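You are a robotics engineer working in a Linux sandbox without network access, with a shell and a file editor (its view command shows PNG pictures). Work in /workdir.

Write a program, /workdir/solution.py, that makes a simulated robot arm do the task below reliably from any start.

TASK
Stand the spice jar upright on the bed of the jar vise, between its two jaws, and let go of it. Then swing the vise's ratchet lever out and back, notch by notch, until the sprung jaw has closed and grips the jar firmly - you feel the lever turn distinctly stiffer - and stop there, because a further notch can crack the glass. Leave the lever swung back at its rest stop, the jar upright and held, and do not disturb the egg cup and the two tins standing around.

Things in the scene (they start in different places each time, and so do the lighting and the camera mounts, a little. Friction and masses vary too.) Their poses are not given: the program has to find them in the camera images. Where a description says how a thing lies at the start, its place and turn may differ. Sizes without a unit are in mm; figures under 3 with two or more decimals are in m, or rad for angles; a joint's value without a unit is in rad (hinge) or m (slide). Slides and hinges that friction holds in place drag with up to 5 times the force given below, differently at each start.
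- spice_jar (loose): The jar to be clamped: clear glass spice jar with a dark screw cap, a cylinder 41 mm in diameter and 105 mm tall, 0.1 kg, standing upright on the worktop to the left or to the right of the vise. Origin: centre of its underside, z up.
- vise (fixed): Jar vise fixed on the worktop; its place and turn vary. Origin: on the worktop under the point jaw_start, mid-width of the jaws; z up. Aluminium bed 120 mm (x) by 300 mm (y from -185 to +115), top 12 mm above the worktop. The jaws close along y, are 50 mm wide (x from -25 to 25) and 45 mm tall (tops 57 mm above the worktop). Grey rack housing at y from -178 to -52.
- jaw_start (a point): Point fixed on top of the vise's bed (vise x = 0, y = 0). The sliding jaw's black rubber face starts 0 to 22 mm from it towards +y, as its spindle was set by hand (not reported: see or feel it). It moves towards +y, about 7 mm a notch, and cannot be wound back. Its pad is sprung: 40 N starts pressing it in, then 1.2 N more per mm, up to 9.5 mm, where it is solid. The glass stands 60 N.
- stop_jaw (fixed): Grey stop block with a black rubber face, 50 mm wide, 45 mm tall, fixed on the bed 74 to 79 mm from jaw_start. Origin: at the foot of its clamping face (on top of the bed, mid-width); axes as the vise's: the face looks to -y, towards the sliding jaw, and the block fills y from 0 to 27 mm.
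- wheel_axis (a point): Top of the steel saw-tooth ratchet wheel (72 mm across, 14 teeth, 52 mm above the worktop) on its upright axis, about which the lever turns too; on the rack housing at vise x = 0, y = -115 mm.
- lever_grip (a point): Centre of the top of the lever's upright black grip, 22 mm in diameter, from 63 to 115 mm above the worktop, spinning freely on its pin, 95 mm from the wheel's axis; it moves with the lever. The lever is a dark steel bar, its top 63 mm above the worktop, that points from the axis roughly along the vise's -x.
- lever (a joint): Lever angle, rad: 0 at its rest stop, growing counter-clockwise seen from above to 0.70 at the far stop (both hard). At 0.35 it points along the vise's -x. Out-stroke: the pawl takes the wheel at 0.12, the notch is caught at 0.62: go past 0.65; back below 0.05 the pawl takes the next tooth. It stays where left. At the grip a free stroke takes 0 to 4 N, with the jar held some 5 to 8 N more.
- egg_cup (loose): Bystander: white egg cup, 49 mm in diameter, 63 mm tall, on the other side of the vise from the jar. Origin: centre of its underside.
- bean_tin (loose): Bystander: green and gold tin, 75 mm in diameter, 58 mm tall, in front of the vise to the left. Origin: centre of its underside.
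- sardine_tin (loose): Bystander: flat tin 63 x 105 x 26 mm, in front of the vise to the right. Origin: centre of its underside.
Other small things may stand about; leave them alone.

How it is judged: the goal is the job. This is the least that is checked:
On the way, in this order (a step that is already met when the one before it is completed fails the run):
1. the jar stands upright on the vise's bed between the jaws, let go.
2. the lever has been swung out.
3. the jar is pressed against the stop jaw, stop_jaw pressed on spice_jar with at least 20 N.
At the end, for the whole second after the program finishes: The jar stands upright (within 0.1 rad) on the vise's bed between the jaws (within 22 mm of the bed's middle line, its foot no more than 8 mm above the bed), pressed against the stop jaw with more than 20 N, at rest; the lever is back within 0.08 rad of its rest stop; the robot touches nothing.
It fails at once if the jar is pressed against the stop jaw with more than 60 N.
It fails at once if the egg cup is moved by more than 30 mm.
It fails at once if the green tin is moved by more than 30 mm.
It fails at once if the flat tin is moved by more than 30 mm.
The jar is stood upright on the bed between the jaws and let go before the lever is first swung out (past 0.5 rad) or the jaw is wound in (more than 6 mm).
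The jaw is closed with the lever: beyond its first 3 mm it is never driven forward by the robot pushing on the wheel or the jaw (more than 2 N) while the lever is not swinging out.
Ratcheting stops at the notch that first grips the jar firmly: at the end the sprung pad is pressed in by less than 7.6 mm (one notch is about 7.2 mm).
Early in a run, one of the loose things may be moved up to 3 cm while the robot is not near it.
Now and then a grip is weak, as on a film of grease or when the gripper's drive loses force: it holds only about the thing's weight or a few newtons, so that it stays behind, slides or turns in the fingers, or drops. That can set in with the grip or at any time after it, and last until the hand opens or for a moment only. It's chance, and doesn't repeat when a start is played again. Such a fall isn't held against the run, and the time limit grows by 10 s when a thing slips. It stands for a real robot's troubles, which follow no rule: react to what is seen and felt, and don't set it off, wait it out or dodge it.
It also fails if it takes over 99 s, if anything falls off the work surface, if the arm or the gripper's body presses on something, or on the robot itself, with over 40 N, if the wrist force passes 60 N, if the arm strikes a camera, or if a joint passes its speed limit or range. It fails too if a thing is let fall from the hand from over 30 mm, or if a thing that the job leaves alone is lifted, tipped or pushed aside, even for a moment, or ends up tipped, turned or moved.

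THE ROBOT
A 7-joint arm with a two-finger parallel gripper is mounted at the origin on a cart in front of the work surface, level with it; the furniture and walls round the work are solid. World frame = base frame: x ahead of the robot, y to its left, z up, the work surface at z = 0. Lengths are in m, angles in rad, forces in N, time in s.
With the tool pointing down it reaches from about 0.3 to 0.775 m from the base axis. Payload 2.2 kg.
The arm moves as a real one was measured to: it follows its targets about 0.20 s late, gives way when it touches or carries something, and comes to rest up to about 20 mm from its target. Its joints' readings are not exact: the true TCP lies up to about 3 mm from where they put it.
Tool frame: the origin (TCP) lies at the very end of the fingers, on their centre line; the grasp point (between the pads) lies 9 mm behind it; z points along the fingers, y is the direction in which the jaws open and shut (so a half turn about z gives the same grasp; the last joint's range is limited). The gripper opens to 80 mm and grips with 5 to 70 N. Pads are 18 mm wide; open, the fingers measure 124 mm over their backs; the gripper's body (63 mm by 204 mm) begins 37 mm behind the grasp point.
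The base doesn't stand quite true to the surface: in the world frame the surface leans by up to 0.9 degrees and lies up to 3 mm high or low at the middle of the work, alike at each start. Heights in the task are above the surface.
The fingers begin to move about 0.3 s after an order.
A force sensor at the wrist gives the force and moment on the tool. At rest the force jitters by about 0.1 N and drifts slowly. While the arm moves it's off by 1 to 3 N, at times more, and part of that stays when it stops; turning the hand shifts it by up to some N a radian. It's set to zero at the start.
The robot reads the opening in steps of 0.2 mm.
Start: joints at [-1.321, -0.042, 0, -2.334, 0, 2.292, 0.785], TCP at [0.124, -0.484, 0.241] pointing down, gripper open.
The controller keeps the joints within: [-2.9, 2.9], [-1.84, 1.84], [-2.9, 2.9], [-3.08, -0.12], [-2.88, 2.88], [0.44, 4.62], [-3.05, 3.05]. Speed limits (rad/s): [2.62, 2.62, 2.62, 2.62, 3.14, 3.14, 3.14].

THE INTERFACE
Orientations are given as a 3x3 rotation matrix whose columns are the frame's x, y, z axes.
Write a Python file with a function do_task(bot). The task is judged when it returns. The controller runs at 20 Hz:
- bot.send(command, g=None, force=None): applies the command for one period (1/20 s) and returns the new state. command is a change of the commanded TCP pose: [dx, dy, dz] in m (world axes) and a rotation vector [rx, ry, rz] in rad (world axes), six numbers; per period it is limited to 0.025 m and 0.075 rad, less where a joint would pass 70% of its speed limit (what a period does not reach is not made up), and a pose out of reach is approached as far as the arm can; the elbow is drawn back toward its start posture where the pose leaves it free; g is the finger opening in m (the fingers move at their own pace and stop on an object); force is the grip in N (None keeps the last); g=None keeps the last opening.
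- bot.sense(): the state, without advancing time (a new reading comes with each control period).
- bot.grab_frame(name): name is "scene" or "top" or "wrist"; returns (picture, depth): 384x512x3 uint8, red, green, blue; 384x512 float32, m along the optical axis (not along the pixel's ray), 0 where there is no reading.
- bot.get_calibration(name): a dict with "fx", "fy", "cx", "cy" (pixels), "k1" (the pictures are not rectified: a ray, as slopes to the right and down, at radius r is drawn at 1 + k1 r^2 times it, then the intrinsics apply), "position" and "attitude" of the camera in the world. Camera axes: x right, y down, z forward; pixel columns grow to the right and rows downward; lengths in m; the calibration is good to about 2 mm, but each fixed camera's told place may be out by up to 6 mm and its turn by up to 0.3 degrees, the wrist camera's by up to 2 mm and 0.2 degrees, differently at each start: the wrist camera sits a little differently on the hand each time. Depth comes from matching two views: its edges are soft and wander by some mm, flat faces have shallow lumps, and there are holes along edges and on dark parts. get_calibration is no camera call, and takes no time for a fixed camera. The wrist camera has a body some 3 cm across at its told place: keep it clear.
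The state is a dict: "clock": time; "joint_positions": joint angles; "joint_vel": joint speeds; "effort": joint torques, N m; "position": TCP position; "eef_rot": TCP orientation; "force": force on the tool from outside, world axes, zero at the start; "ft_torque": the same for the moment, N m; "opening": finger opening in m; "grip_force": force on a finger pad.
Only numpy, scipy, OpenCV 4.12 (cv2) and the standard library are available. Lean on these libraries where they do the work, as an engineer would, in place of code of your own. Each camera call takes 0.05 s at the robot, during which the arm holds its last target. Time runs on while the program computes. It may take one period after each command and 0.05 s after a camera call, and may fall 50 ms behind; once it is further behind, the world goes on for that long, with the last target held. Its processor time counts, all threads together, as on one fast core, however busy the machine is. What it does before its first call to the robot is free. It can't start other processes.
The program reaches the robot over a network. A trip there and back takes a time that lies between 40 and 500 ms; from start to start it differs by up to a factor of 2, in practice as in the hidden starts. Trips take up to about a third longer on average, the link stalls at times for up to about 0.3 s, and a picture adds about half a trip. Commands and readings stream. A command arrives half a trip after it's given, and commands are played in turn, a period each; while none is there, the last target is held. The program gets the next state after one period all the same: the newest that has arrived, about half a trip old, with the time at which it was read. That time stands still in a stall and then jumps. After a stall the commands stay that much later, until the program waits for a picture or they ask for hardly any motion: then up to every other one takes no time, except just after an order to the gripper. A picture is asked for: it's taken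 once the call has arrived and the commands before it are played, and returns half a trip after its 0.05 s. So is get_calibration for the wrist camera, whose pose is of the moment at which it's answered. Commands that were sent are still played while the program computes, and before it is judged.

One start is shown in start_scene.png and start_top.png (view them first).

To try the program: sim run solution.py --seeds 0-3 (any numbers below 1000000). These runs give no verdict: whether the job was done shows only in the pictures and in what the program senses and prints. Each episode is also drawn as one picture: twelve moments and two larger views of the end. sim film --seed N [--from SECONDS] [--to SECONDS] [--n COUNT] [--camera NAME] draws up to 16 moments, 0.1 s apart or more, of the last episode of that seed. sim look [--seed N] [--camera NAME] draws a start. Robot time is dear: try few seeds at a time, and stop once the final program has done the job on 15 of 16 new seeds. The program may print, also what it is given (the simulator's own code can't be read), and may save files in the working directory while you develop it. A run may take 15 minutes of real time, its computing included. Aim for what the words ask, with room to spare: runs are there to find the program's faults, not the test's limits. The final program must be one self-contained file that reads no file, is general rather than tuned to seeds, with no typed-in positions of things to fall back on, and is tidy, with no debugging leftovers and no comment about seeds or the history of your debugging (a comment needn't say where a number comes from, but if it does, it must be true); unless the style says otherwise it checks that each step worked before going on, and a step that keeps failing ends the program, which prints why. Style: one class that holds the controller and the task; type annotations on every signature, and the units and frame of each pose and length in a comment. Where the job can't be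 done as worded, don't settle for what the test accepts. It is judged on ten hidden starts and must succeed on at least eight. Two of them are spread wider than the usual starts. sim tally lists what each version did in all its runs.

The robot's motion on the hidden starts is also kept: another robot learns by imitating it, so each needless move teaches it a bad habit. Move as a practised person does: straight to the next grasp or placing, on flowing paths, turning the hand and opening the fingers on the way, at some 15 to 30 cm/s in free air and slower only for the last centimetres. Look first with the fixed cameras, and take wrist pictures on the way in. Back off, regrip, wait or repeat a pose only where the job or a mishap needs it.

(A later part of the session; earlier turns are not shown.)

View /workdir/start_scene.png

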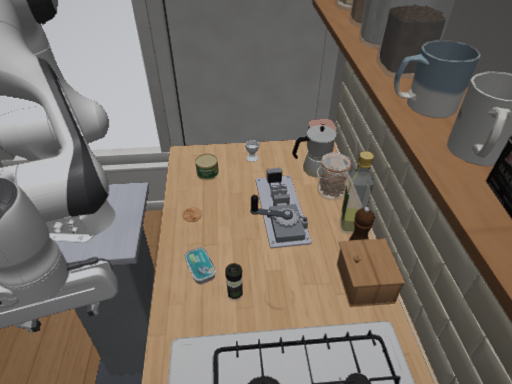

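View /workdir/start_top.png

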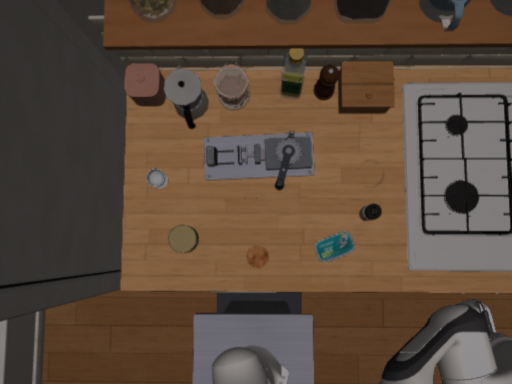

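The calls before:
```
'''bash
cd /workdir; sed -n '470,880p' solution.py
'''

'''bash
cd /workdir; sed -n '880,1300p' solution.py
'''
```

```text

    # ------------------------------------------------------------------------------- planning

    def hand_balls(self, with_jar: bool = True) -> Array:
        """Spheres (x, y, z, radius in m, tool frame) that cover the hand and the jar it carries."""
        half = (self.opening if self.held is None else 2 * JAR_RADIUS) / 2
        balls = [BODY_BALLS, [(*self.mount[:3, 3], 0.024)],
                 [(0, side * (half + radius - 0.002), z, radius) for side in (-1, 1)
                  for z, radius in ((-0.008, 0.01), (-0.022, 0.012), (-0.038, 0.014))]]
        if with_jar and self.held is not None:
            axis = np.outer(np.linspace(0.012, JAR_LENGTH - 0.012, 5), [0, 0, 1])
            balls.append(np.column_stack([out_of(self.held, axis), np.full(5, JAR_RADIUS)]))
        return np.vstack(balls)

    def clearance(self, poses: Array, balls: Array) -> Array:
        """Per pose, the room (m) round spheres (m) that are fixed in the frame it is the pose of."""
        centres = out_of(poses, balls[:, :3])
        distances = np.minimum(self.obstacles.query(centres, distance_upper_bound=0.1)[0], 0.1)
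        # The worktop's place is known better than that of the things on it.
        return np.min(np.minimum(distances, self.heights(centres) + 0.012) - balls[:, 3], axis=1)

    def postures(self, goals: Array) -> tuple[Array, Array]:
        """Joint angles (rad) that the arm would end up in on moving to each tool pose, and whether
        each of them is reached well within the joints' ranges."""
        joints = np.tile(self.state["joint_positions"], (len(goals), 1))
        for share in (1 / 8, 1 / 7, 1 / 6, 1 / 5, 1 / 4, 1 / 3, 1 / 2, 1, 1, 1):
            links = link_poses(joints)
            tools = links[:, 6] @ self.flange
            error = twist_between(tools, goals)
            axes, arms = links[:, :, :3, 2], tools[:, None, :3, 3] - links[:, :, :3, 3]
            jacobian = np.concatenate([np.cross(axes, arms), axes], axis=2)
            # The third joint, which swings the elbow out, moves only where the others cannot do it.
            weighted = jacobian * np.array([1, 1, 0.05, 1, 1, 1, 1])[:, None]
            normal = np.swapaxes(jacobian, 1, 2) @ weighted + 1e-4 * np.eye(6)
            joints += (weighted @ np.linalg.solve(normal, share * error[..., None]))[..., 0]
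        in_range = np.all((joints > JOINT_LOW + 0.1) & (joints < JOINT_HIGH - 0.1), axis=1)
        return joints, in_range & (np.linalg.norm(error, axis=1) < 0.01) & (joints[:, 3] < -0.7)

    def choose_pose(self, goals: Array, costs: Array, balls: Array, what: str) -> Array:
        """The tool pose among `goals` with the best mix of low cost and room for the arm and for
        `balls` (m, tool frame), both at the pose and on the way down to it, to do `what`."""
        order = np.argsort(costs)
        best_cost, best = np.inf, None
        for first in range(0, len(order), 24):
            batch = order[first:first + 24]
            if costs[batch[0]] >= best_cost:
                break
            room = self.clearance(goals[batch], balls)
            batch, room = batch[room > 0.002], room[room > 0.002]
            if len(batch) == 0:
                continue
            joints, reachable = self.postures(goals[batch])
            room = np.min([room, self.clearance(goals[batch] @ offset(z=-0.05), balls),
                           self.clearance(link_poses(joints)[:, 4], FOREARM_BALLS)], axis=0)
            totals = costs[batch] + 4 * np.maximum(1 - room / 0.022, 0) ** 2
            totals += 0.15 * np.abs(joints - self.state["joint_positions"])[:, 4:].sum(axis=1)
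            totals[~reachable | (room < 0.002)] = np.inf
            if totals.min() < best_cost:
                best_cost, best = totals.min(), goals[batch[totals.argmin()]]
        if best is None:
            raise RuntimeError(f"there is no room for the hand to {what}")
        return best

    def turn_costs(self, goals: Array) -> Array:
        """Cost of the turns (rad) from the target to each tool pose and on to the lever."""
        return (0.2 * np.linalg.norm(twist_between(self.target, goals)[:, 3:], axis=1)
                + 0.4 * np.linalg.norm(twist_between(self.vise @ POINT_DOWN, goals)[:, 3:], axis=1))

    def choose_grasp(self, jar: Array) -> Array:
        """Tool pose for gripping the jar at the pose `jar`: by the cap, so that it can be set down
        upright, or else, if it has fallen in an awkward place, across its body."""
        grasps = ([(level, lean, 2 * lean ** 2 + extra) for lean in np.arange(-7, 8) * 0.15
                   for level, extra in zip(JAR_GRASP_LEVELS, (0.0, 0.6))]
                  + [(level, side * (np.pi / 2 + lean), 7 + 20 * abs(level - JAR_LENGTH / 2))
                     for level in np.linspace(0.015, 0.09, 7) for side in (-1, 1)
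                     for lean in (-0.3, 0, 0.3)])
        spins = np.array([offset(yaw=yaw) for yaw in np.arange(24) * np.pi / 12])
        holds = np.array([offset(z=level, pitch=lean) for level, lean, _ in grasps])
        goals = (jar @ spins[:, None] @ holds @ POINT_DOWN @ offset(z=PAD_DEPTH)).reshape(-1, 4, 4)
        # The hand leans by `tilt` on picking the jar up, and by its lean on setting it down.
        tilt = np.arccos(np.clip(-goals[:, :3, 2] @ self.up, -1, 1))
        roll = np.abs(goals[:, :3, 1] @ self.up)
        costs = np.tile([cost for _, _, cost in grasps], len(spins)) + 3 * tilt ** 2 + 5 * roll ** 2
        usable = (tilt < 1.1) & (roll < 0.4)
        return self.choose_pose(goals[usable], costs[usable] + self.turn_costs(goals[usable]),
                                self.hand_balls(), "grip the jar")

    def draw_back(self, tool: Array, jar: Array, room: float) -> Array:
        """Shift (m, world axes) back along the tool pose's own axis that leaves the fingertips
        `room` (m) higher than all of the jar at the pose `jar`."""
        ends = self.heights(out_of(jar, np.array([[0, 0, 0], [0, 0, JAR_LENGTH]])))
        top = ends.max() + JAR_RADIUS * np.linalg.norm(np.cross(jar[:3, 2], self.up))
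        rise = max(0.0, top + room - self.heights(tool[:3, 3]))
        return tool[:3, 2] * rise / (tool[:3, 2] @ self.up)

    # ----------------------------------------------------------------------------- perception

    def photograph(self, name: str) -> None:
        """Take a picture with the named camera; the methods below work on the last one taken."""
        before = self.state
        self.picture, self.depth = self.bot.grab_frame(name)
        self.state, self.stalled = self.bot.sense(), False
        # The picture is a little older than the state that comes with it, and the arm may be moving.
        start, end = min(before["clock"], self.state["clock"] - PERIOD), self.state["clock"]
        joints = CubicHermiteSpline(
            [start, end], *([before[key], self.state[key]] for key in ("joint_positions", "joint_vel")))
        taken = max(start, end - PERIOD - self.trip / 2)
        self.pictured_hand = link_poses(joints([taken]))[0, 6] @ self.flange
        if name == "wrist":
            self.camera = self.pictured_hand @ self.mount
        else:
            lens = self.bot.get_calibration(name)
            self.camera = make_pose(lens["attitude"], lens["position"])
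        self.rays = self.rays_of[name]
        # Readings on a step in depth float between the near and the far side, so they are dropped.
        depth, window = self.depth, np.ones((3, 3), np.uint8)
        spread = cv2.dilate(depth, window) - cv2.erode(np.where(depth > 0, depth, 9), window)
        stride = 2 if name == "wrist" else 1
        rows, columns = np.nonzero(((depth > 0) & (spread < 0.045 * depth))[::stride, ::stride])
        pixels = rows * stride, columns * stride
        points = out_of(self.camera, self.rays[pixels] * depth[pixels][:, None])
        ahead = (points[:, 0] > 0.24) & (np.hypot(points[:, 0], points[:, 1]) < 1.0)
        self.points, self.colours = points[ahead], self.picture[pixels][ahead]

    def look(self) -> None:
        """Take a wrist picture, and lay the worktop and the vise on the plane that it shows."""
        self.photograph("wrist")
        flat = self.points[(np.abs(into(self.surveyed, self.points)[:, 2]) < 0.008)
                           & (warmth(self.colours) > self.wood_warmth / 2)]
        if len(flat) < 7000:
            return
        plane = fit_plane(flat)
        if plane[:3, 2] @ self.surveyed[:3, 2] > np.cos(0.025):
            self.surface = plane
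            x, y, _ = into(plane, self.vise[:3, 3])
            heading = self.vise[:3, 0] @ plane[:3, :3]
            self.vise = plane @ offset(x, y, yaw=np.arctan2(heading[1], heading[0]))

    def survey(self) -> Array:
        """Find the worktop, the vise and the obstacles with the fixed cameras; return the jar's pose."""
        clouds, planes, delays = [], [], []
        for name in ("scene", "top"):
            start = self.bot.sense()["clock"]
            self.photograph(name)
            delays.append(self.state["clock"] - start)
            clouds.append(self.points)
            planes.append(fit_plane(self.points[(np.abs(self.points[:, 2]) < 0.03)
                                                & (np.abs(self.points[:, 1]) < 0.35)]))
        self.trip = float(np.clip((min(delays) - PERIOD) / 1.5, 0.04, 0.5))
        self.surface = planes[1]
        self.wood_warmth = np.median(warmth(self.colours[np.abs(self.heights(self.points)) < 0.003]))
        self.search_vise()
        clouds[0] = clouds[0][~self.sees_through(clouds[0], "top")]
        # Each camera's told pose is a little off, so both clouds are laid on one common worktop.
        self.surface = twisted(planes[0], twist_between(*planes) / 2)
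        self.surface[2, 3] = np.clip(self.surface[2, 3], -0.003, 0.003)
        self.surveyed, self.vise = self.surface, self.upright_at(self.vise[:3, 3], 0.0)
        clouds = [cloud + np.outer(into(plane, cloud)[:, 2] - self.heights(cloud), self.up)
                  for plane, cloud in zip(planes, clouds)]
        jar = self.search_standing_jar(clouds[1])
        if jar is None:
            jar = self.search_standing_jar(clouds[0])
        if jar is None:
            raise RuntimeError("neither fixed camera shows the jar")
        # The black knob gives few depth readings, so it is added from the drawing.
        knob = [(*self.knob_place(0.0), z) for z in np.linspace(KNOB_FOOT, KNOB_TOP, 9)]
        points = np.vstack([*clouds, out_of(self.vise, np.array(knob))])
        points = points[(self.heights(points) > 0.009) & (points[:, 2] < 0.6)]
        points = points[cylinder_distance(into(jar, points), JAR_RADIUS, JAR_LENGTH) > 0.02]
        cells = np.round(points / 0.006).astype(int) @ np.array([1, 1000, 1000_000])
        self.scenery = cKDTree(points[np.unique(cells, return_index=True)[1]], balanced_tree=False)
        self.obstacles = self.scenery
        return jar

    def sees_through(self, points: Array, name: str) -> Array:
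        """Which world points (m) the last picture, by the named camera, shows to be empty air."""
        local, lens = into(self.camera, points), self.bot.get_calibration(name)
        pixels = local[:, :2] / local[:, 2:] * (lens["fx"], lens["fy"]) + (lens["cx"], lens["cy"])
        column, row = np.clip(pixels.round(), 0, np.flip(PICTURE_SHAPE) - 1).astype(int).T
        # Stray holes are closed; those on dark things stay, and hide what is behind them.
        nearest = cv2.erode(cv2.medianBlur(self.depth, 3), np.ones((7, 7), np.uint8))
        return nearest[row, column] > local[:, 2] + 0.02

    def search_vise(self) -> None:
        """Find the vise in a picture from above by matching its relief."""
        cell, half = 0.005, 40      # m per cell of the height map; cells from template centre to rim
        local = into(self.surface, self.points)
        local = local[(local[:, 2] < 0.3) & (np.abs(local[:, 1]) < 0.45)]
        corner = local[:, :2].min(axis=0) - half * cell / 2
        cells = np.round((local[:, :2] - corner) / cell).astype(int)
        relief = np.zeros(cells.max(axis=0) + half // 2, np.float32)
        relief[cells[:, 0], cells[:, 1]] = np.clip(local[:, 2], 0, 0.07)
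        x, y = np.mgrid[-half:half + 1, -half:half + 1] * cell
        on_bed = bed_distance(np.column_stack([x.ravel(), y.ravel()])).reshape(x.shape)
        template = np.select(
            [np.hypot(x, y - WHEEL_Y) < WHEEL_RADIUS,
             (np.abs(x) < HOUSING_HALF_WIDTH) & (y > HOUSING_ENDS[0]) & (y < HOUSING_ENDS[1]),
             (np.abs(x) < JAW_HALF_WIDTH) & (y > self.stop_face) & (y < self.stop_face + STOP_DEPTH),
             on_bed < 0], [WHEEL_TOP, HOUSING_TOP, JAW_TOP, BED_TOP])
        best_misfit = np.inf
        for yaw in np.arange(-1.2, 1.21, 0.08):
            turn = cv2.getRotationMatrix2D((half, half), np.degrees(yaw), 1)
            turned, mask = (cv2.warpAffine(image.astype(np.float32), turn, x.shape)
                            for image in (template, on_bed < 0.015))
            misfits = cv2.matchTemplate(relief, turned, cv2.TM_SQDIFF, mask=mask) / mask.sum()
            misfit, _, (column, row), _ = cv2.minMaxLoc(misfits)
            if misfit < best_misfit:
                place = corner + (np.array([row, column]) + half) * cell
                best_misfit, self.vise = misfit, self.surface @ offset(*place, yaw=yaw)
        if best_misfit > 0.018 ** 2 or not self.fit_vise(0.003):
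            raise RuntimeError("the top camera does not show the vise")

    def fit_vise(self, tolerance: float = 0.0015) -> bool:
        """Refine the vise's pose from the outline of its grey bed against the worktop, which the
        picture gives to about `tolerance` (m); tell whether enough of the outline is seen."""
        local = into(self.vise, self.points)
        from_rim = bed_distance(local[:, :2])
        worktop = (from_rim > 0.01) & (from_rim < 0.08) & (np.abs(local[:, 2]) < 0.005)
        bed = (from_rim < -0.005) & (np.abs(local[:, 2] - BED_TOP) < 0.004)
        if min(worktop.sum(), bed.sum()) < 100:
            return False
        between = np.mean([np.median(warmth(self.colours[part])) for part in (worktop, bed)])
        wood = (warmth(cv2.blur(self.picture, (3, 3))) > between).astype(np.uint8)
        edges = cv2.morphologyEx(wood, cv2.MORPH_GRADIENT, np.ones((3, 3), np.uint8)) > 0
        # Judge an edge by the nearest reading round it, so that those of taller things drop out.
        nearest = cv2.erode(np.where(self.depth > 0, self.depth, 9), np.ones((5, 5), np.uint8))
        camera = np.linalg.inv(self.vise) @ self.camera     # pose in the vise frame
        eye, rays = camera[:3, 3], self.rays[edges] @ camera[:3, :3].T
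        seen = eye + rays * nearest[edges][:, None]
        rays = thinned(rays[(np.abs(seen[:, 2] - BED_TOP) < 0.012)
                            & (np.abs(bed_distance(seen[:, :2])) < 0.025)], 600)
        if len(rays) < 150:
            return False
        # An outline pixel grazes either the top or the foot of the bed's side.
        grazes = np.vstack([eye + rays * (level - eye[2]) / rays[:, 2:] for level in (0, BED_TOP)])

        def misfit(x: Array) -> Array:
            moved = into(offset(x[0], x[1], yaw=x[2] / TURN_RADIUS), grazes)
            return np.r_[bed_distance(moved[:, :2]).reshape(2, -1).min(axis=0), 0.1 * x]

        change = np.zeros(3)
        for scale in (0.008, tolerance):
            fit = least_squares(misfit, change, loss="cauchy", f_scale=scale, x_scale=0.01,
                                ftol=1e-4, max_nfev=15)
            change = fit.x
        if np.mean(np.abs(fit.fun) < 2 * tolerance) < 0.5:
            return False
        self.vise = self.vise @ offset(change[0], change[1], yaw=change[2] / TURN_RADIUS)
        return True

    def measure_stop_face(self) -> None:
        """Read the place of the stop jaw's face from a wrist picture, if it shows the jaw."""
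        x, y, z = into(self.vise, self.points).T
        face = y[(np.abs(x) < JAW_HALF_WIDTH - 0.003) & (z > 0.025) & (z < JAW_TOP + 0.002)
                 & (y > STOP_FACE_RANGE[0] - 0.004) & (y < STOP_FACE_RANGE[1] + 0.006)]
        if len(face) > 20:
            self.stop_face = min(float(np.percentile(face, 10)), STOP_FACE_RANGE[1])

    def upright_at(self, point: Array, height: float) -> Array:
        """Upright pose, turned like the vise, at `height` (m) over or under a world point (m)."""
        return make_pose(self.vise[:3, :3], point + self.up * (height - self.heights(point)))

    def on_knob_arc(self, points: Array) -> Array:
        """Which world points (m) lie over or under the arc along which the lever's knob swings."""
        x, y, _ = into(self.vise, points).T
        return (np.abs(np.hypot(x, y - WHEEL_Y) - LEVER_RADIUS) < 0.02) & (x < -0.07)

    def search_standing_jar(self, points: Array) -> Array | None:
        """Pose of the free-standing thing with the jar's height and width in a fixed camera's
        world points (m), or None."""
        heights = self.heights(points)
        best_misfit, best = 0.03, None
        for group in clusters(points[(heights > 0.075) & (heights < 0.3)
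                                     & ~self.on_knob_arc(points)], 0.006):
            top = np.percentile(self.heights(group), 90)
            centre, radius = cv2.minEnclosingCircle(group[:, :2].astype(np.float32))
            guess = self.upright_at(np.r_[centre, top], 0.0)
            misfit = 1.5 * abs(top - JAR_LENGTH) + 2 * abs(radius - JAR_RADIUS - 0.002)
            if misfit < best_misfit and np.hypot(*centre) < 0.82:
                best_misfit, best = misfit, guess
        return best

    def off_hand(self) -> Array:
        """Which of the picture's points do not belong to the gripper."""
        x, y, z = into(self.pictured_hand, self.points).T
        fingers = (np.abs(x) < 0.018) & (np.abs(y) > self.state["opening"] / 2 - 0.005) & (z < 0.008)
        return ~((np.abs(x) < 0.06) & (np.abs(y) < 0.115) & (fingers | (z < -0.038)))

    def new_things(self, around: Array | None = None) -> list[Array]:
        """Groups of the picture's points (m, world) that are not part of the scenery, the largest
        first. With `around`, only those near a jar at that pose."""
        heights = self.heights(self.points)
        searched = (heights > 0.012) & (heights < 0.135) & self.off_hand()
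        if around is not None:
            searched &= cylinder_distance(into(around, self.points), JAR_RADIUS, JAR_LENGTH) < 0.06
        sample = thinned(self.points[searched], 6000)
        distances = self.scenery.query(sample, distance_upper_bound=0.016)[0]
        return clusters(sample[distances > 0.016], 0.012)

    def spot_jar(self, around: Array | None = None) -> Array | None:
        """Pose of the jar, standing or fallen, among the `new_things` in a wrist picture, or None."""
        for group in self.new_things(around)[:5]:
            tall = self.heights(group)
            top = np.percentile(tall, 95)
            if JAR_LENGTH - 0.01 < top < JAR_LENGTH + BED_TOP + 0.01:
                guess = self.upright_at(group[tall > top - 0.008].mean(axis=0), top - JAR_LENGTH)
                jar, share = fit_cylinder(group, guess, JAR_RADIUS, JAR_LENGTH, False)
                if share > 0.7:
                    return jar
            jar = self.fit_fallen_jar(group)
            if jar is not None:
                return jar
        return None

    def fit_fallen_jar(self, group: Array) -> Array | None:
        """Pose of the jar if `group` (m, world; of the picture's points) is the jar lying or
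        leaning, else None."""
        axis = np.linalg.svd(group - group.mean(axis=0), full_matrices=False)[2][0]
        along = (group - group.mean(axis=0)) @ axis
        if not 0.045 < np.ptp(along) < JAR_LENGTH + 0.03:
            return None
        turn = Rotation.align_vectors([axis, self.up], [[0, 0, 1], [1, 0, 0]], [np.inf, 1])[0]
        guess = make_pose(turn.as_matrix(), group.mean(axis=0)) @ offset(
            x=-0.7 * JAR_RADIUS, z=(along.min() + along.max() - JAR_LENGTH) / 2)
        jar, share = fit_cylinder(group, guess, JAR_RADIUS, JAR_LENGTH, True)
        # Part of it may lie too close to the scenery to count as new, so follow it to its ends.
        x, y, z = into(jar, self.points).T
        sides = clusters(self.points[(np.abs(np.hypot(x, y) - JAR_RADIUS) < 0.003) & (x > 0.008)
                                     & (np.abs(z - JAR_LENGTH / 2) < JAR_LENGTH)], 0.005)
        if share < 0.7 or not sides:
            return None
        low, high = np.percentile(into(jar, sides[0])[:, 2], [1, 99])
        if abs(high - low - JAR_LENGTH) > 0.02:
            return None
        jar = fit_cylinder(sides[0], jar @ offset(z=(low + high - JAR_LENGTH) / 2), JAR_RADIUS,
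                           JAR_LENGTH, True)[0]
        local = into(jar, self.points)
        on_jar = cylinder_distance(local, JAR_RADIUS, JAR_LENGTH) < 0.003
        ends = [self.colours[on_jar & (np.abs(local[:, 2] - z) < 0.009)]
                for z in (0.012, JAR_LENGTH - 0.012)]
        if min(map(len, ends)) < 5:
            return None
        # The cap is the darker end.
        return jar if ends[1].mean() < ends[0].mean() else jar @ offset(z=JAR_LENGTH) @ POINT_DOWN

    def watch_jar(self) -> Array | None:
        """Pose of the jar once the wrist camera shows it at rest; None if it is out of sight."""
        last, misses = None, 0
        for _ in range(25):
            self.look()
            jar = self.spot_jar()
            if jar is None:
                misses += 1
                if misses == 3:
                    break
            elif last is not None and np.linalg.norm(jar[:3, 3] - last[:3, 3]) < 0.004:
                return jar
            last = jar
            self.hold(lambda: False, 0.15)
        return last

    def renew_obstacles(self, jar: Array) -> None:
        """Round the jar at the pose `jar`, go by the last wrist picture for what is in the way: it
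        is more exact than the fixed cameras."""
        fresh = self.points[self.off_hand() & (self.heights(self.points) > 0.007)]
        away = cylinder_distance(into(jar, fresh), JAR_RADIUS, JAR_LENGTH)
        known = self.scenery.data
        kept = ((cylinder_distance(into(jar, known), JAR_RADIUS, JAR_LENGTH) > 0.05)
                | (self.heights(known) > 0.08))
        self.obstacles = cKDTree(np.vstack([fresh[(away > 0.007) & (away < 0.06)], known[kept]]))

    def measure_held_jar(self) -> bool:
        """Update from a wrist picture where the jar sits in the hand; tell whether it is there."""
        local = into(self.pictured_hand, self.points)
        on_jar = local[(np.abs(local[:, 1]) < JAR_RADIUS - 0.004) & (local[:, 2] > -0.036)
                       & (np.linalg.norm(local, axis=1) < JAR_LENGTH)
                       & (self.heights(self.points) > JAW_TOP + 0.012)]
        if len(on_jar) < 200:
            return False
        best_share = 0.5
        for swing in (0.0, 0.4, -0.4, 0.8, -0.8):   # rad that it may have turned between the pads
            guess = offset(z=-PAD_DEPTH, pitch=swing) @ offset(z=PAD_DEPTH) @ self.held
            held, share = fit_cylinder(on_jar, guess, JAR_RADIUS, JAR_LENGTH, True)
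            if share > best_share:
                best_share, best = share, held
            if share > 0.85:
                break
        if best_share > 0.5:
            self.held = best
        return True

    def stands_in_vise(self, jar: Array) -> bool:
        """Whether the jar at the pose `jar` is upright on the bed between the jaws."""
        x, y, z = into(self.vise, jar[:3, 3])
        return bool(jar[:3, 2] @ self.up > np.cos(0.1) and abs(x) < 0.014
                    and JAR_RADIUS - 0.005 < y < self.stop_face and abs(z - BED_TOP) < 0.008)

    def sees_jar_in_vise(self) -> bool:
        """Whether a wrist picture shows the jar standing between the jaws."""
        local = into(self.seat(), self.points)
        near = self.points[(np.hypot(local[:, 0], local[:, 1]) < 0.045) & self.off_hand()
                           & (local[:, 2] > JAW_TOP - BED_TOP + 0.008) & (local[:, 2] < 0.115)]
        if len(near) < 60:
            return False
        jar, share = fit_cylinder(near, self.seat(), JAR_RADIUS, JAR_LENGTH, True)
        return share > 0.7 and self.stands_in_vise(jar)

    def spot_knob(self) -> Array | None:
        """Place (m, vise frame) of the foot of the lever's knob in a wrist picture, or None."""
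        local = into(self.vise, self.points[self.off_hand() & self.on_knob_arc(self.points)])
        knob = local[(local[:, 2] > KNOB_FOOT + 0.012) & (local[:, 2] < KNOB_TOP + 0.006)]
```

```text
        knob = local[(local[:, 2] > KNOB_FOOT + 0.012) & (local[:, 2] < KNOB_TOP + 0.006)]
        if len(knob) < 30:
            return None
        guess = offset(*np.median(knob[:, :2], axis=0), KNOB_FOOT)
        foot, share = fit_cylinder(knob, guess, KNOB_RADIUS, KNOB_TOP - KNOB_FOOT, False)
        return foot[:3, 3] if share > 0.7 else None

    # -------------------------------------------------------------------------------- the jar

    def seat(self) -> Array:
        """Pose for the jar on the bed: close to the stop jaw, with room to lower it."""
        return self.vise @ offset(y=self.stop_face - JAR_RADIUS - 0.0055, z=BED_TOP)

    def pick_jar(self, jar: Array) -> bool:
        """Grip the jar, which was last seen at the pose `jar`; tell whether it is in the hand."""
        self.order_fingers(JAR_OPENING)
        grasp = self.choose_grasp(jar)
        if not self.travel(shifted(grasp, self.draw_back(grasp, jar, 0.02)), np.zeros(3)):
            return False
        self.look()
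        seen = self.spot_jar(jar)
        if seen is None:
            return False
        planned, turn = grasp, Rotation.align_vectors([seen[:3, 2]], [jar[:3, 2]])[0]
        grasp = twisted(jar, np.r_[seen[:3, 3] - jar[:3, 3], turn.as_rotvec()]) @ (
            np.linalg.inv(jar) @ planned)
        before, after = self.clearance(np.array([planned, grasp]), self.hand_balls())
        if turn.magnitude() > 0.2 or after < min(0.015, before - 0.005):
            grasp = self.choose_grasp(seen)
        if not self.grip(grasp, 2 * JAR_RADIUS):
            return False
        # In the hand the jar lies across the pads and midway between them.
        foot, axis = into(self.hand, seen[:3, 3]), seen[:3, 2] @ self.state["eef_rot"]
        self.held = offset(foot[0], 0, foot[2], pitch=np.arctan2(-axis[0], -axis[2])) @ POINT_DOWN
        return True

    def choose_stance(self) -> Array:
        """Jar pose in the seat's frame: the turn about its axis that suits the hand holding it."""
        spins = np.array([offset(yaw=yaw) for yaw in np.arange(24) * np.pi / 12])
        goals = self.seat() @ spins @ np.linalg.inv(self.held)
        goal = self.choose_pose(goals, self.turn_costs(goals), self.hand_balls(False),
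                                "set the jar down")
        return np.linalg.inv(self.seat()) @ goal @ self.held

    def place_jar(self) -> bool:
        """Carry the jar to the vise, stand it between the jaws and let go. False if it is lost."""
        lift_off = 0.05 * self.up
        for _ in range(ATTEMPTS):
            stance = self.choose_stance()
            hover = self.seat() @ offset(z=JAW_TOP - BED_TOP + 0.022) @ stance
            arrived = self.travel(hover @ np.linalg.inv(self.held), lift_off)
            if arrived:
                self.hold(lambda: self.within(0.008), 0.4)
                self.look()
            planned = self.held
            if self.jar_lost() or (arrived and not self.measure_held_jar()):
                return False
            turned = np.linalg.norm(twist_between(planned, self.held)[3:]) > 0.12
            if arrived and not turned and self.fit_vise():
                self.measure_stop_face()
                if self.set_down(self.seat() @ stance @ np.linalg.inv(self.held)):
                    self.let_go(KNOB_OPENING)
                    return True
                if self.jar_lost():
                    return False
            print("The jar could not be lowered between the jaws yet; lining it up again.")
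            lift_off = 0.02 * self.up
        raise RuntimeError("the jar cannot be lowered between the jaws")

    def set_down(self, goal: Array) -> bool:
        """Lower the jar until it is felt on the bed, as it should be at the tool pose `goal`."""
        def above() -> float:
            return float((self.state["position"] - goal[:3, 3]) @ self.up)     # m

        creep = 0.025       # m/s
        if self.reach_down(shifted(goal, 0.004 * self.up), -self.up, self.vise[:3, 1], 0.003, creep):
            carrying = np.median(np.array(self.forces) @ self.up)      # N
            for depth in np.arange(-0.003, 0.015, creep * PERIOD):     # m below the goal
                self.step(shifted(goal, -depth * self.up))
                push = self.state["force"] @ self.up - carrying
                if self.jar_lost() or above() < -0.002 or push > (2 if above() < 0.004 else 7):
                    break
            # Take back the part of the way down that the arm has not made yet.
            self.target = shifted(self.target, 0.004 * self.up)
        # A jar that has slid in the fingers meets the bed early; the jaws' tops are higher still.
        return not self.jar_lost() and above() < 0.022

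    def lay_jar_in_the_open(self) -> None:
        """Lay the jar, gripped across its body, where there is room to grip it by the cap."""
        self.obstacles = self.scenery
        places = [(reach * np.cos(bearing), reach * np.sin(bearing), 0)     # m, world
                  for reach in np.arange(0.4, 0.61, 0.04) for bearing in np.arange(-0.7, 0.71, 0.1)]
        lying = np.array([offset(yaw=yaw, pitch=-np.pi / 2) for yaw in np.arange(8) * np.pi / 4])
        jars = np.concatenate([self.upright_at(np.array(place), JAR_RADIUS) @ lying
                               for place in places]) @ offset(z=-JAR_LENGTH / 2)
        # Roll the jar about its axis so that the hand is above it.
        lean = np.arctan2(*self.held[2, [0, 2]] * -1)
        regrasp = offset(z=JAR_GRASP_LEVELS[0], pitch=np.sign(lean) * 0.75) @ POINT_DOWN
        goals = jars @ offset(yaw=0 if lean > 0 else np.pi) @ np.linalg.inv(self.held)
        balls = self.hand_balls()
        later = np.column_stack([out_of(self.held @ regrasp, balls[:-5, :3]), balls[:-5, 3]])
        moves = twist_between(self.target, goals)
        costs = 3 * np.linalg.norm(moves[:, :3], axis=1) + 0.3 * np.linalg.norm(moves[:, 3:], axis=1)
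        goal = self.choose_pose(goals, costs, np.vstack([balls, later + (0, 0, 0, 0.005)]),
                                "lay the jar down")
        if self.travel(shifted(goal, 0.05 * self.up), 0.05 * self.up):
            if not self.set_down(goal) and not self.jar_lost():
                raise RuntimeError("something is in the way of laying the jar down")
            self.let_go(JAR_OPENING)
        elif not self.jar_lost():
            raise RuntimeError("the hand bumped into something while it moved the fallen jar")

    def search_lost_jar(self) -> Array:
        """After a mishap, open the hand, raise it and return the pose of the jar."""
        self.order_fingers(JAR_OPENING)
        self.held = None
        rise = max(0.0, 0.19 - self.heights(self.target[:3, 3]))
        self.follow(self.path_poses([], shifted(self.target, rise * self.up)), FREE_SPEED,
                    self.bumped)
        self.obstacles = self.scenery
        visited = np.empty((0, 3))      # m, world: things that turned out not to be the jar
        for _ in range(ATTEMPTS + 1):
            jar = self.watch_jar()
            if jar is not None:
                self.renew_obstacles(jar)
                return jar
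            places = [group.mean(axis=0) for group in self.new_things() if len(group) > 100]
            for name in ("top", "scene"):
                self.photograph(name)
                places += [group.mean(axis=0) for group in self.new_things() if len(group) > 40]
            places = [place for place in places if np.hypot(*place[:2]) < 0.85
                      and np.all(np.linalg.norm(visited - place, axis=1) > 0.04)]
            if places:
                visited = np.vstack([visited, places[0]])
            self.travel(self.lookout(places[0]) if places else self.home, np.zeros(3))
        raise RuntimeError("the jar got away and no camera shows it")

    def lookout(self, place: Array) -> Array:
        """Tool pose from which the wrist camera has a good view of a world point (m)."""
        inward = self.vise[:3, 3] - place
        inward /= max(np.linalg.norm(inward), 0.1)
        shifts = np.repeat([0.0, 0.05, 0.1, 0.15], 12)      # m towards the vise
        goals = np.array([self.upright_at(place + shift * inward, 0.19)
                          @ offset(yaw=index * np.pi / 6) @ POINT_DOWN
                          for index, shift in enumerate(shifts)])
        return self.choose_pose(goals, self.turn_costs(goals) + 10 * shifts, self.hand_balls(),
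                                "look for the jar")

    # ------------------------------------------------------------------------------ the lever

    def knob_grasp(self, x: float, y: float) -> Array:
        """Tool pose that grips the knob at x, y (m, vise frame), closing along the stroke."""
        return self.vise @ offset(x, y, KNOB_GRASP_LEVEL - PAD_DEPTH) @ POINT_DOWN

    @staticmethod
    def knob_place(angle: float) -> Array:
        """x, y (m, vise frame) of the knob at a lever angle (rad)."""
        return np.array([-LEVER_RADIUS * np.cos(angle - MID_ANGLE),
                         WHEEL_Y - LEVER_RADIUS * np.sin(angle - MID_ANGLE)])

    @staticmethod
    def lever_angle(y: float) -> float:
        """Lever angle (rad) that puts the knob at y (m, vise frame)."""
        return MID_ANGLE + float(np.arcsin(np.clip((WHEEL_Y - y) / LEVER_RADIUS, -0.9, 0.9)))

    def look_at_lever(self, angle: float, lift_off: Array) -> None:
        """Take the hand over the knob, expected at the lever angle `angle` (rad), setting out with
        the shift `lift_off` (m, world axes), and take a wrist picture."""
        lookout = self.knob_grasp(*self.knob_place(angle)) @ offset(z=-0.06)
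        for _ in range(ATTEMPTS):
            if self.travel(lookout, lift_off):
                self.look()
                return
            lift_off = 0.03 * self.up
        raise RuntimeError("the hand keeps bumping into something on its way over the lever")

    def take_lever(self) -> None:
        """Grip the knob that the last wrist picture shows; look again if that fails."""
        angle = 0.0
        for _ in range(ATTEMPTS):
            knob = self.spot_knob()
            if knob is not None:
                angle = self.lever_angle(knob[1])
                self.order_fingers(KNOB_OPENING)
                if self.grip(self.knob_grasp(*knob[:2]), 2 * KNOB_RADIUS):
                    self.stroke_velocity = 0.0
                    return
            print("The lever's grip was missed; trying again.")
            self.leave_lever(angle)
        raise RuntimeError("the lever's grip cannot be taken")

    def leave_lever(self, angle: float) -> None:
        """Let go of the knob, which is at about the lever angle `angle` (rad), rise over it and
        take a wrist picture."""
        self.order_fingers(KNOB_OPENING)
        self.give_way()
        self.let_go(KNOB_OPENING)
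        self.look_at_lever(angle, max(0.0, 0.14 - self.heights(self.target[:3, 3])) * self.up)

    def feel_lever(self) -> tuple[float, float]:
        """Angle (rad) of the gripped lever, and the force (N) at the knob against swinging out."""
        pads = into(self.vise, out_of(self.hand, np.array([[0, 0, -PAD_DEPTH]])))[0]
        # Fingers that are forced apart leave the knob behind, on the side from which it pushes.
        push = (self.state["force"] - self.force_zero) @ self.vise[:3, 1]
        slack = max(0.0, self.state["opening"] - 2 * KNOB_RADIUS) / 2
        angle = self.lever_angle(pads[1] + np.sign(push) * slack) - self.angle_error
        outward = self.vise[:3, :2] @ (np.sin(angle - MID_ANGLE), -np.cos(angle - MID_ANGLE))
        return angle, float((self.force_zero - self.state["force"]) @ outward)

    def swing(self, goal: float, done: Callable[[float, float], bool]) -> None:
        """Swing the lever towards the stop at the angle `goal` (rad) until `done(angle, force)`,
        which gets what `feel_lever` gives. If the knob slips, grip it anew and go on."""
        heading = 1.0 if goal < MID_ANGLE else -1.0     # along vise y
        slips, deadline = 0, self.state["clock"] + 10   # s
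        while True:
            angle, force = self.feel_lever()
            if abs(self.state["opening"] - 2 * KNOB_RADIUS) > 0.004:
                slips += 1
                if slips >= ATTEMPTS:
                    raise RuntimeError("the lever's grip keeps slipping from the fingers")
                print(f"The lever's grip slipped at {angle:.2f} rad; gripping it anew.")
                self.leave_lever(angle)
                self.take_lever()
                deadline = self.state["clock"] + 10
                continue
            if not self.stalled and done(angle, force):
                return
            if abs(force) > 38 or self.state["clock"] > deadline:
                self.leave_lever(angle)
                raise RuntimeError(f"the lever is stuck at {angle:.2f} rad, with {force:.0f} N")
            # Push along the fingers' closing direction only, and keep to the knob's arc across it.
            # The knob ends up short of the target by as much as the arm gives under the force.
            y = into(self.vise, self.target[:3, 3])[1]
            bound_for = y - heading * max(0.0, -heading * force) / ARM_STIFFNESS
            left = heading * (self.knob_place(goal + self.angle_error)[1] - bound_for)
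            wanted = heading * np.clip(left / 0.25, STROKE_END_SPEED, STROKE_SPEED)
            self.stroke_velocity += np.clip(wanted - self.stroke_velocity,
                                            -ACCELERATION * PERIOD, ACCELERATION * PERIOD)
            soon = self.knob_place(angle)[1] + 0.6 * self.pending()[:3] @ self.vise[:3, 1]
            x = self.knob_place(np.clip(self.lever_angle(soon), 0, FAR_ANGLE))[0]
            self.step(self.knob_grasp(x, y + self.stroke_velocity * PERIOD), correct=False)

    def swing_back(self) -> tuple[float, bool]:
        """Swing the lever back to its rest stop. Return the force (N, as `feel_lever` gives it) of
        the free part of the way, and False if the pad's spring clearly did not push it back first."""
        felt: list[tuple[float, float]] = []

        def at_rest(angle: float, force: float) -> bool:
            felt.append((angle, force))
            return angle < 0.02

        self.swing(0.0, at_rest)
        angles, forces = np.array(felt).T
        caught = SETTLE_ANGLE if angles.max() > SETTLE_ANGLE else PAWL_ANGLE
        free_force = float(np.median(forces[angles < caught - 0.04]))
        pushed = forces[(angles > caught + 0.035) & (angles < angles.max() - 0.012)]
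        return free_force, len(pushed) == 0 or bool(np.median(pushed) > free_force + JAR_LOAD / 2)

    def first_stroke(self) -> float:
        """Swing the lever out against its far stop, which tells its angle exactly. The jaw cannot
        reach the jar yet, so return the force (N) that a free stroke takes."""
        felt: list[tuple[float, float]] = []

        def free_force() -> float:
            return float(np.median([force for angle, force in felt if 0.18 < angle < 0.62]))

        def at_stop(angle: float, force: float) -> bool:
            felt.append((angle, force))
            return (angle > 0.64 and len(felt) > 3 and angle - felt[-3][0] < 0.008
                    and min(force, felt[-2][1]) > free_force() + 2.5)

        self.swing(FAR_ANGLE, at_stop)
        angle, force = felt[-1]
        self.angle_error = angle - LEVER_GIVE * (force - free_force()) - FAR_ANGLE
        if abs(self.angle_error) > 0.07:
            raise RuntimeError("the lever stopped where its far stop cannot be")
        return free_force()

    @staticmethod
    def stiff_from(felt: Array, free_force: float) -> float:
        """Angle (rad) at which the lever turned stiff, inf if it did not, from rows of angle (rad)
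        and force (N) along an out-stroke that would take `free_force` (N) if it were free."""
        angles, forces = felt.T
        onsets = np.r_[np.inf, np.arange(0.1, 0.69, 0.002)]
        loads = JAR_LOAD * np.clip((angles - onsets[:, None]) / JAR_LOAD_RISE + 0.5, 0, 1)
        # The force reading may have drifted a little since the stroke before.
        drifts = np.clip(np.median(forces - free_force - loads, axis=1), -1.5, 1.5)
        misfits = np.abs(forces - free_force - loads - drifts[:, None]).sum(axis=1)
        return float(np.mean(onsets[misfits < misfits.min() + 1e-6]))

    def next_stroke(self, free_force: float, jar_touched: bool) -> float:
        """Swing the lever out for one more notch and return what `stiff_from` makes of it.
        `jar_touched` tells that the jaw met the jar at the very end of the stroke before."""
        felt: list[tuple[float, float]] = []

        def done(angle: float, force: float) -> bool:
            if angle > FAR_ANGLE - 0.02:
                return True
            if angle > PAWL_ANGLE and (not felt or angle > felt[-1][0]):
                felt.append((angle, force))
            # Stiff from the outset, unannounced: the jar is held already, so no further notch.
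            return (not jar_touched and 0.2 < angle < 0.45
                    and self.stiff_from(np.array(felt), free_force) < PAWL_ANGLE + 0.07
                    and force > free_force + 0.7 * JAR_LOAD)

        self.swing(FAR_ANGLE, done)
        return self.stiff_from(np.array(felt), free_force)

    def ratchet(self) -> None:
        """Work the gripped lever until a notch grips the jar, and leave it at its rest stop."""
        free_force, onset = self.first_stroke(), np.inf
        drag = free_force - self.swing_back()[0]    # N between a free stroke out and one back
        for notch in range(2, MOST_NOTCHES + 1):
            onset = self.next_stroke(free_force, FIRM_ANGLE <= onset < FAR_ANGLE)
            back_force, sprung = self.swing_back()
            print(f"Notch {notch}: " + (f"stiff from {onset:.3f} rad." if onset < FAR_ANGLE
                                        else "free."))
            if onset < FIRM_ANGLE and sprung:
                return
            free_force = back_force + drag
        self.leave_lever(0.0)
        raise RuntimeError("the jaw should have reached the jar, but the lever never turned stiff")

    # ------------------------------------------------------------------------------- the task

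    def load_vise(self, jar: Array) -> None:
        """Get the jar, seen at the pose `jar`, to stand in the vise. End with the wrist picture
        from over the lever that shows it there."""
        for _ in range(ATTEMPTS + 2):
            in_place = self.stands_in_vise(jar)
            picked = not in_place and self.pick_jar(jar)
            if picked and self.held[2, 2] > -0.4:
                print("The fallen jar cannot be righted where it lies; moving it into the open.")
                self.lay_jar_in_the_open()
            elif in_place or (picked and self.place_jar()):
                self.look_at_lever(0.0, self.draw_back(self.target, self.seat(), 0.03))
                self.fit_vise()
                if in_place or self.sees_jar_in_vise():
                    return
            print(f"At {self.state['clock']:.1f} s the jar is not in the vise; looking for it.")
            jar = self.search_lost_jar()
        raise RuntimeError("the jar could not be stood in the vise")

    def finish(self) -> None:
        """Let go of the lever, and check that it is at rest and that the jar still stands."""
        for _ in range(ATTEMPTS):
            self.leave_lever(0.0)
            knob = self.spot_knob()
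            if knob is None:
                continue
            angle = self.lever_angle(knob[1])
            if angle < 0.06:
                if not self.sees_jar_in_vise():
                    raise RuntimeError("the jar is no longer seen upright between the jaws")
                print(f"The jar is clamped; the lever rests at {angle:.3f} rad.")
                return
            self.take_lever()
            self.swing_back()
        raise RuntimeError("the lever is not seen at its rest stop")

    def run(self) -> None:
        """Do the whole job."""
        self.load_vise(self.survey())
        self.take_lever()
        self.ratchet()
        self.finish()


def do_task(bot: Any) -> None:
    """Clamp the spice jar in the vise; if a step keeps failing, stop and print why."""
    try:
        JarClamper(bot).run()
    except RuntimeError as failure:
        print(f"Stopped: {failure}.")
```

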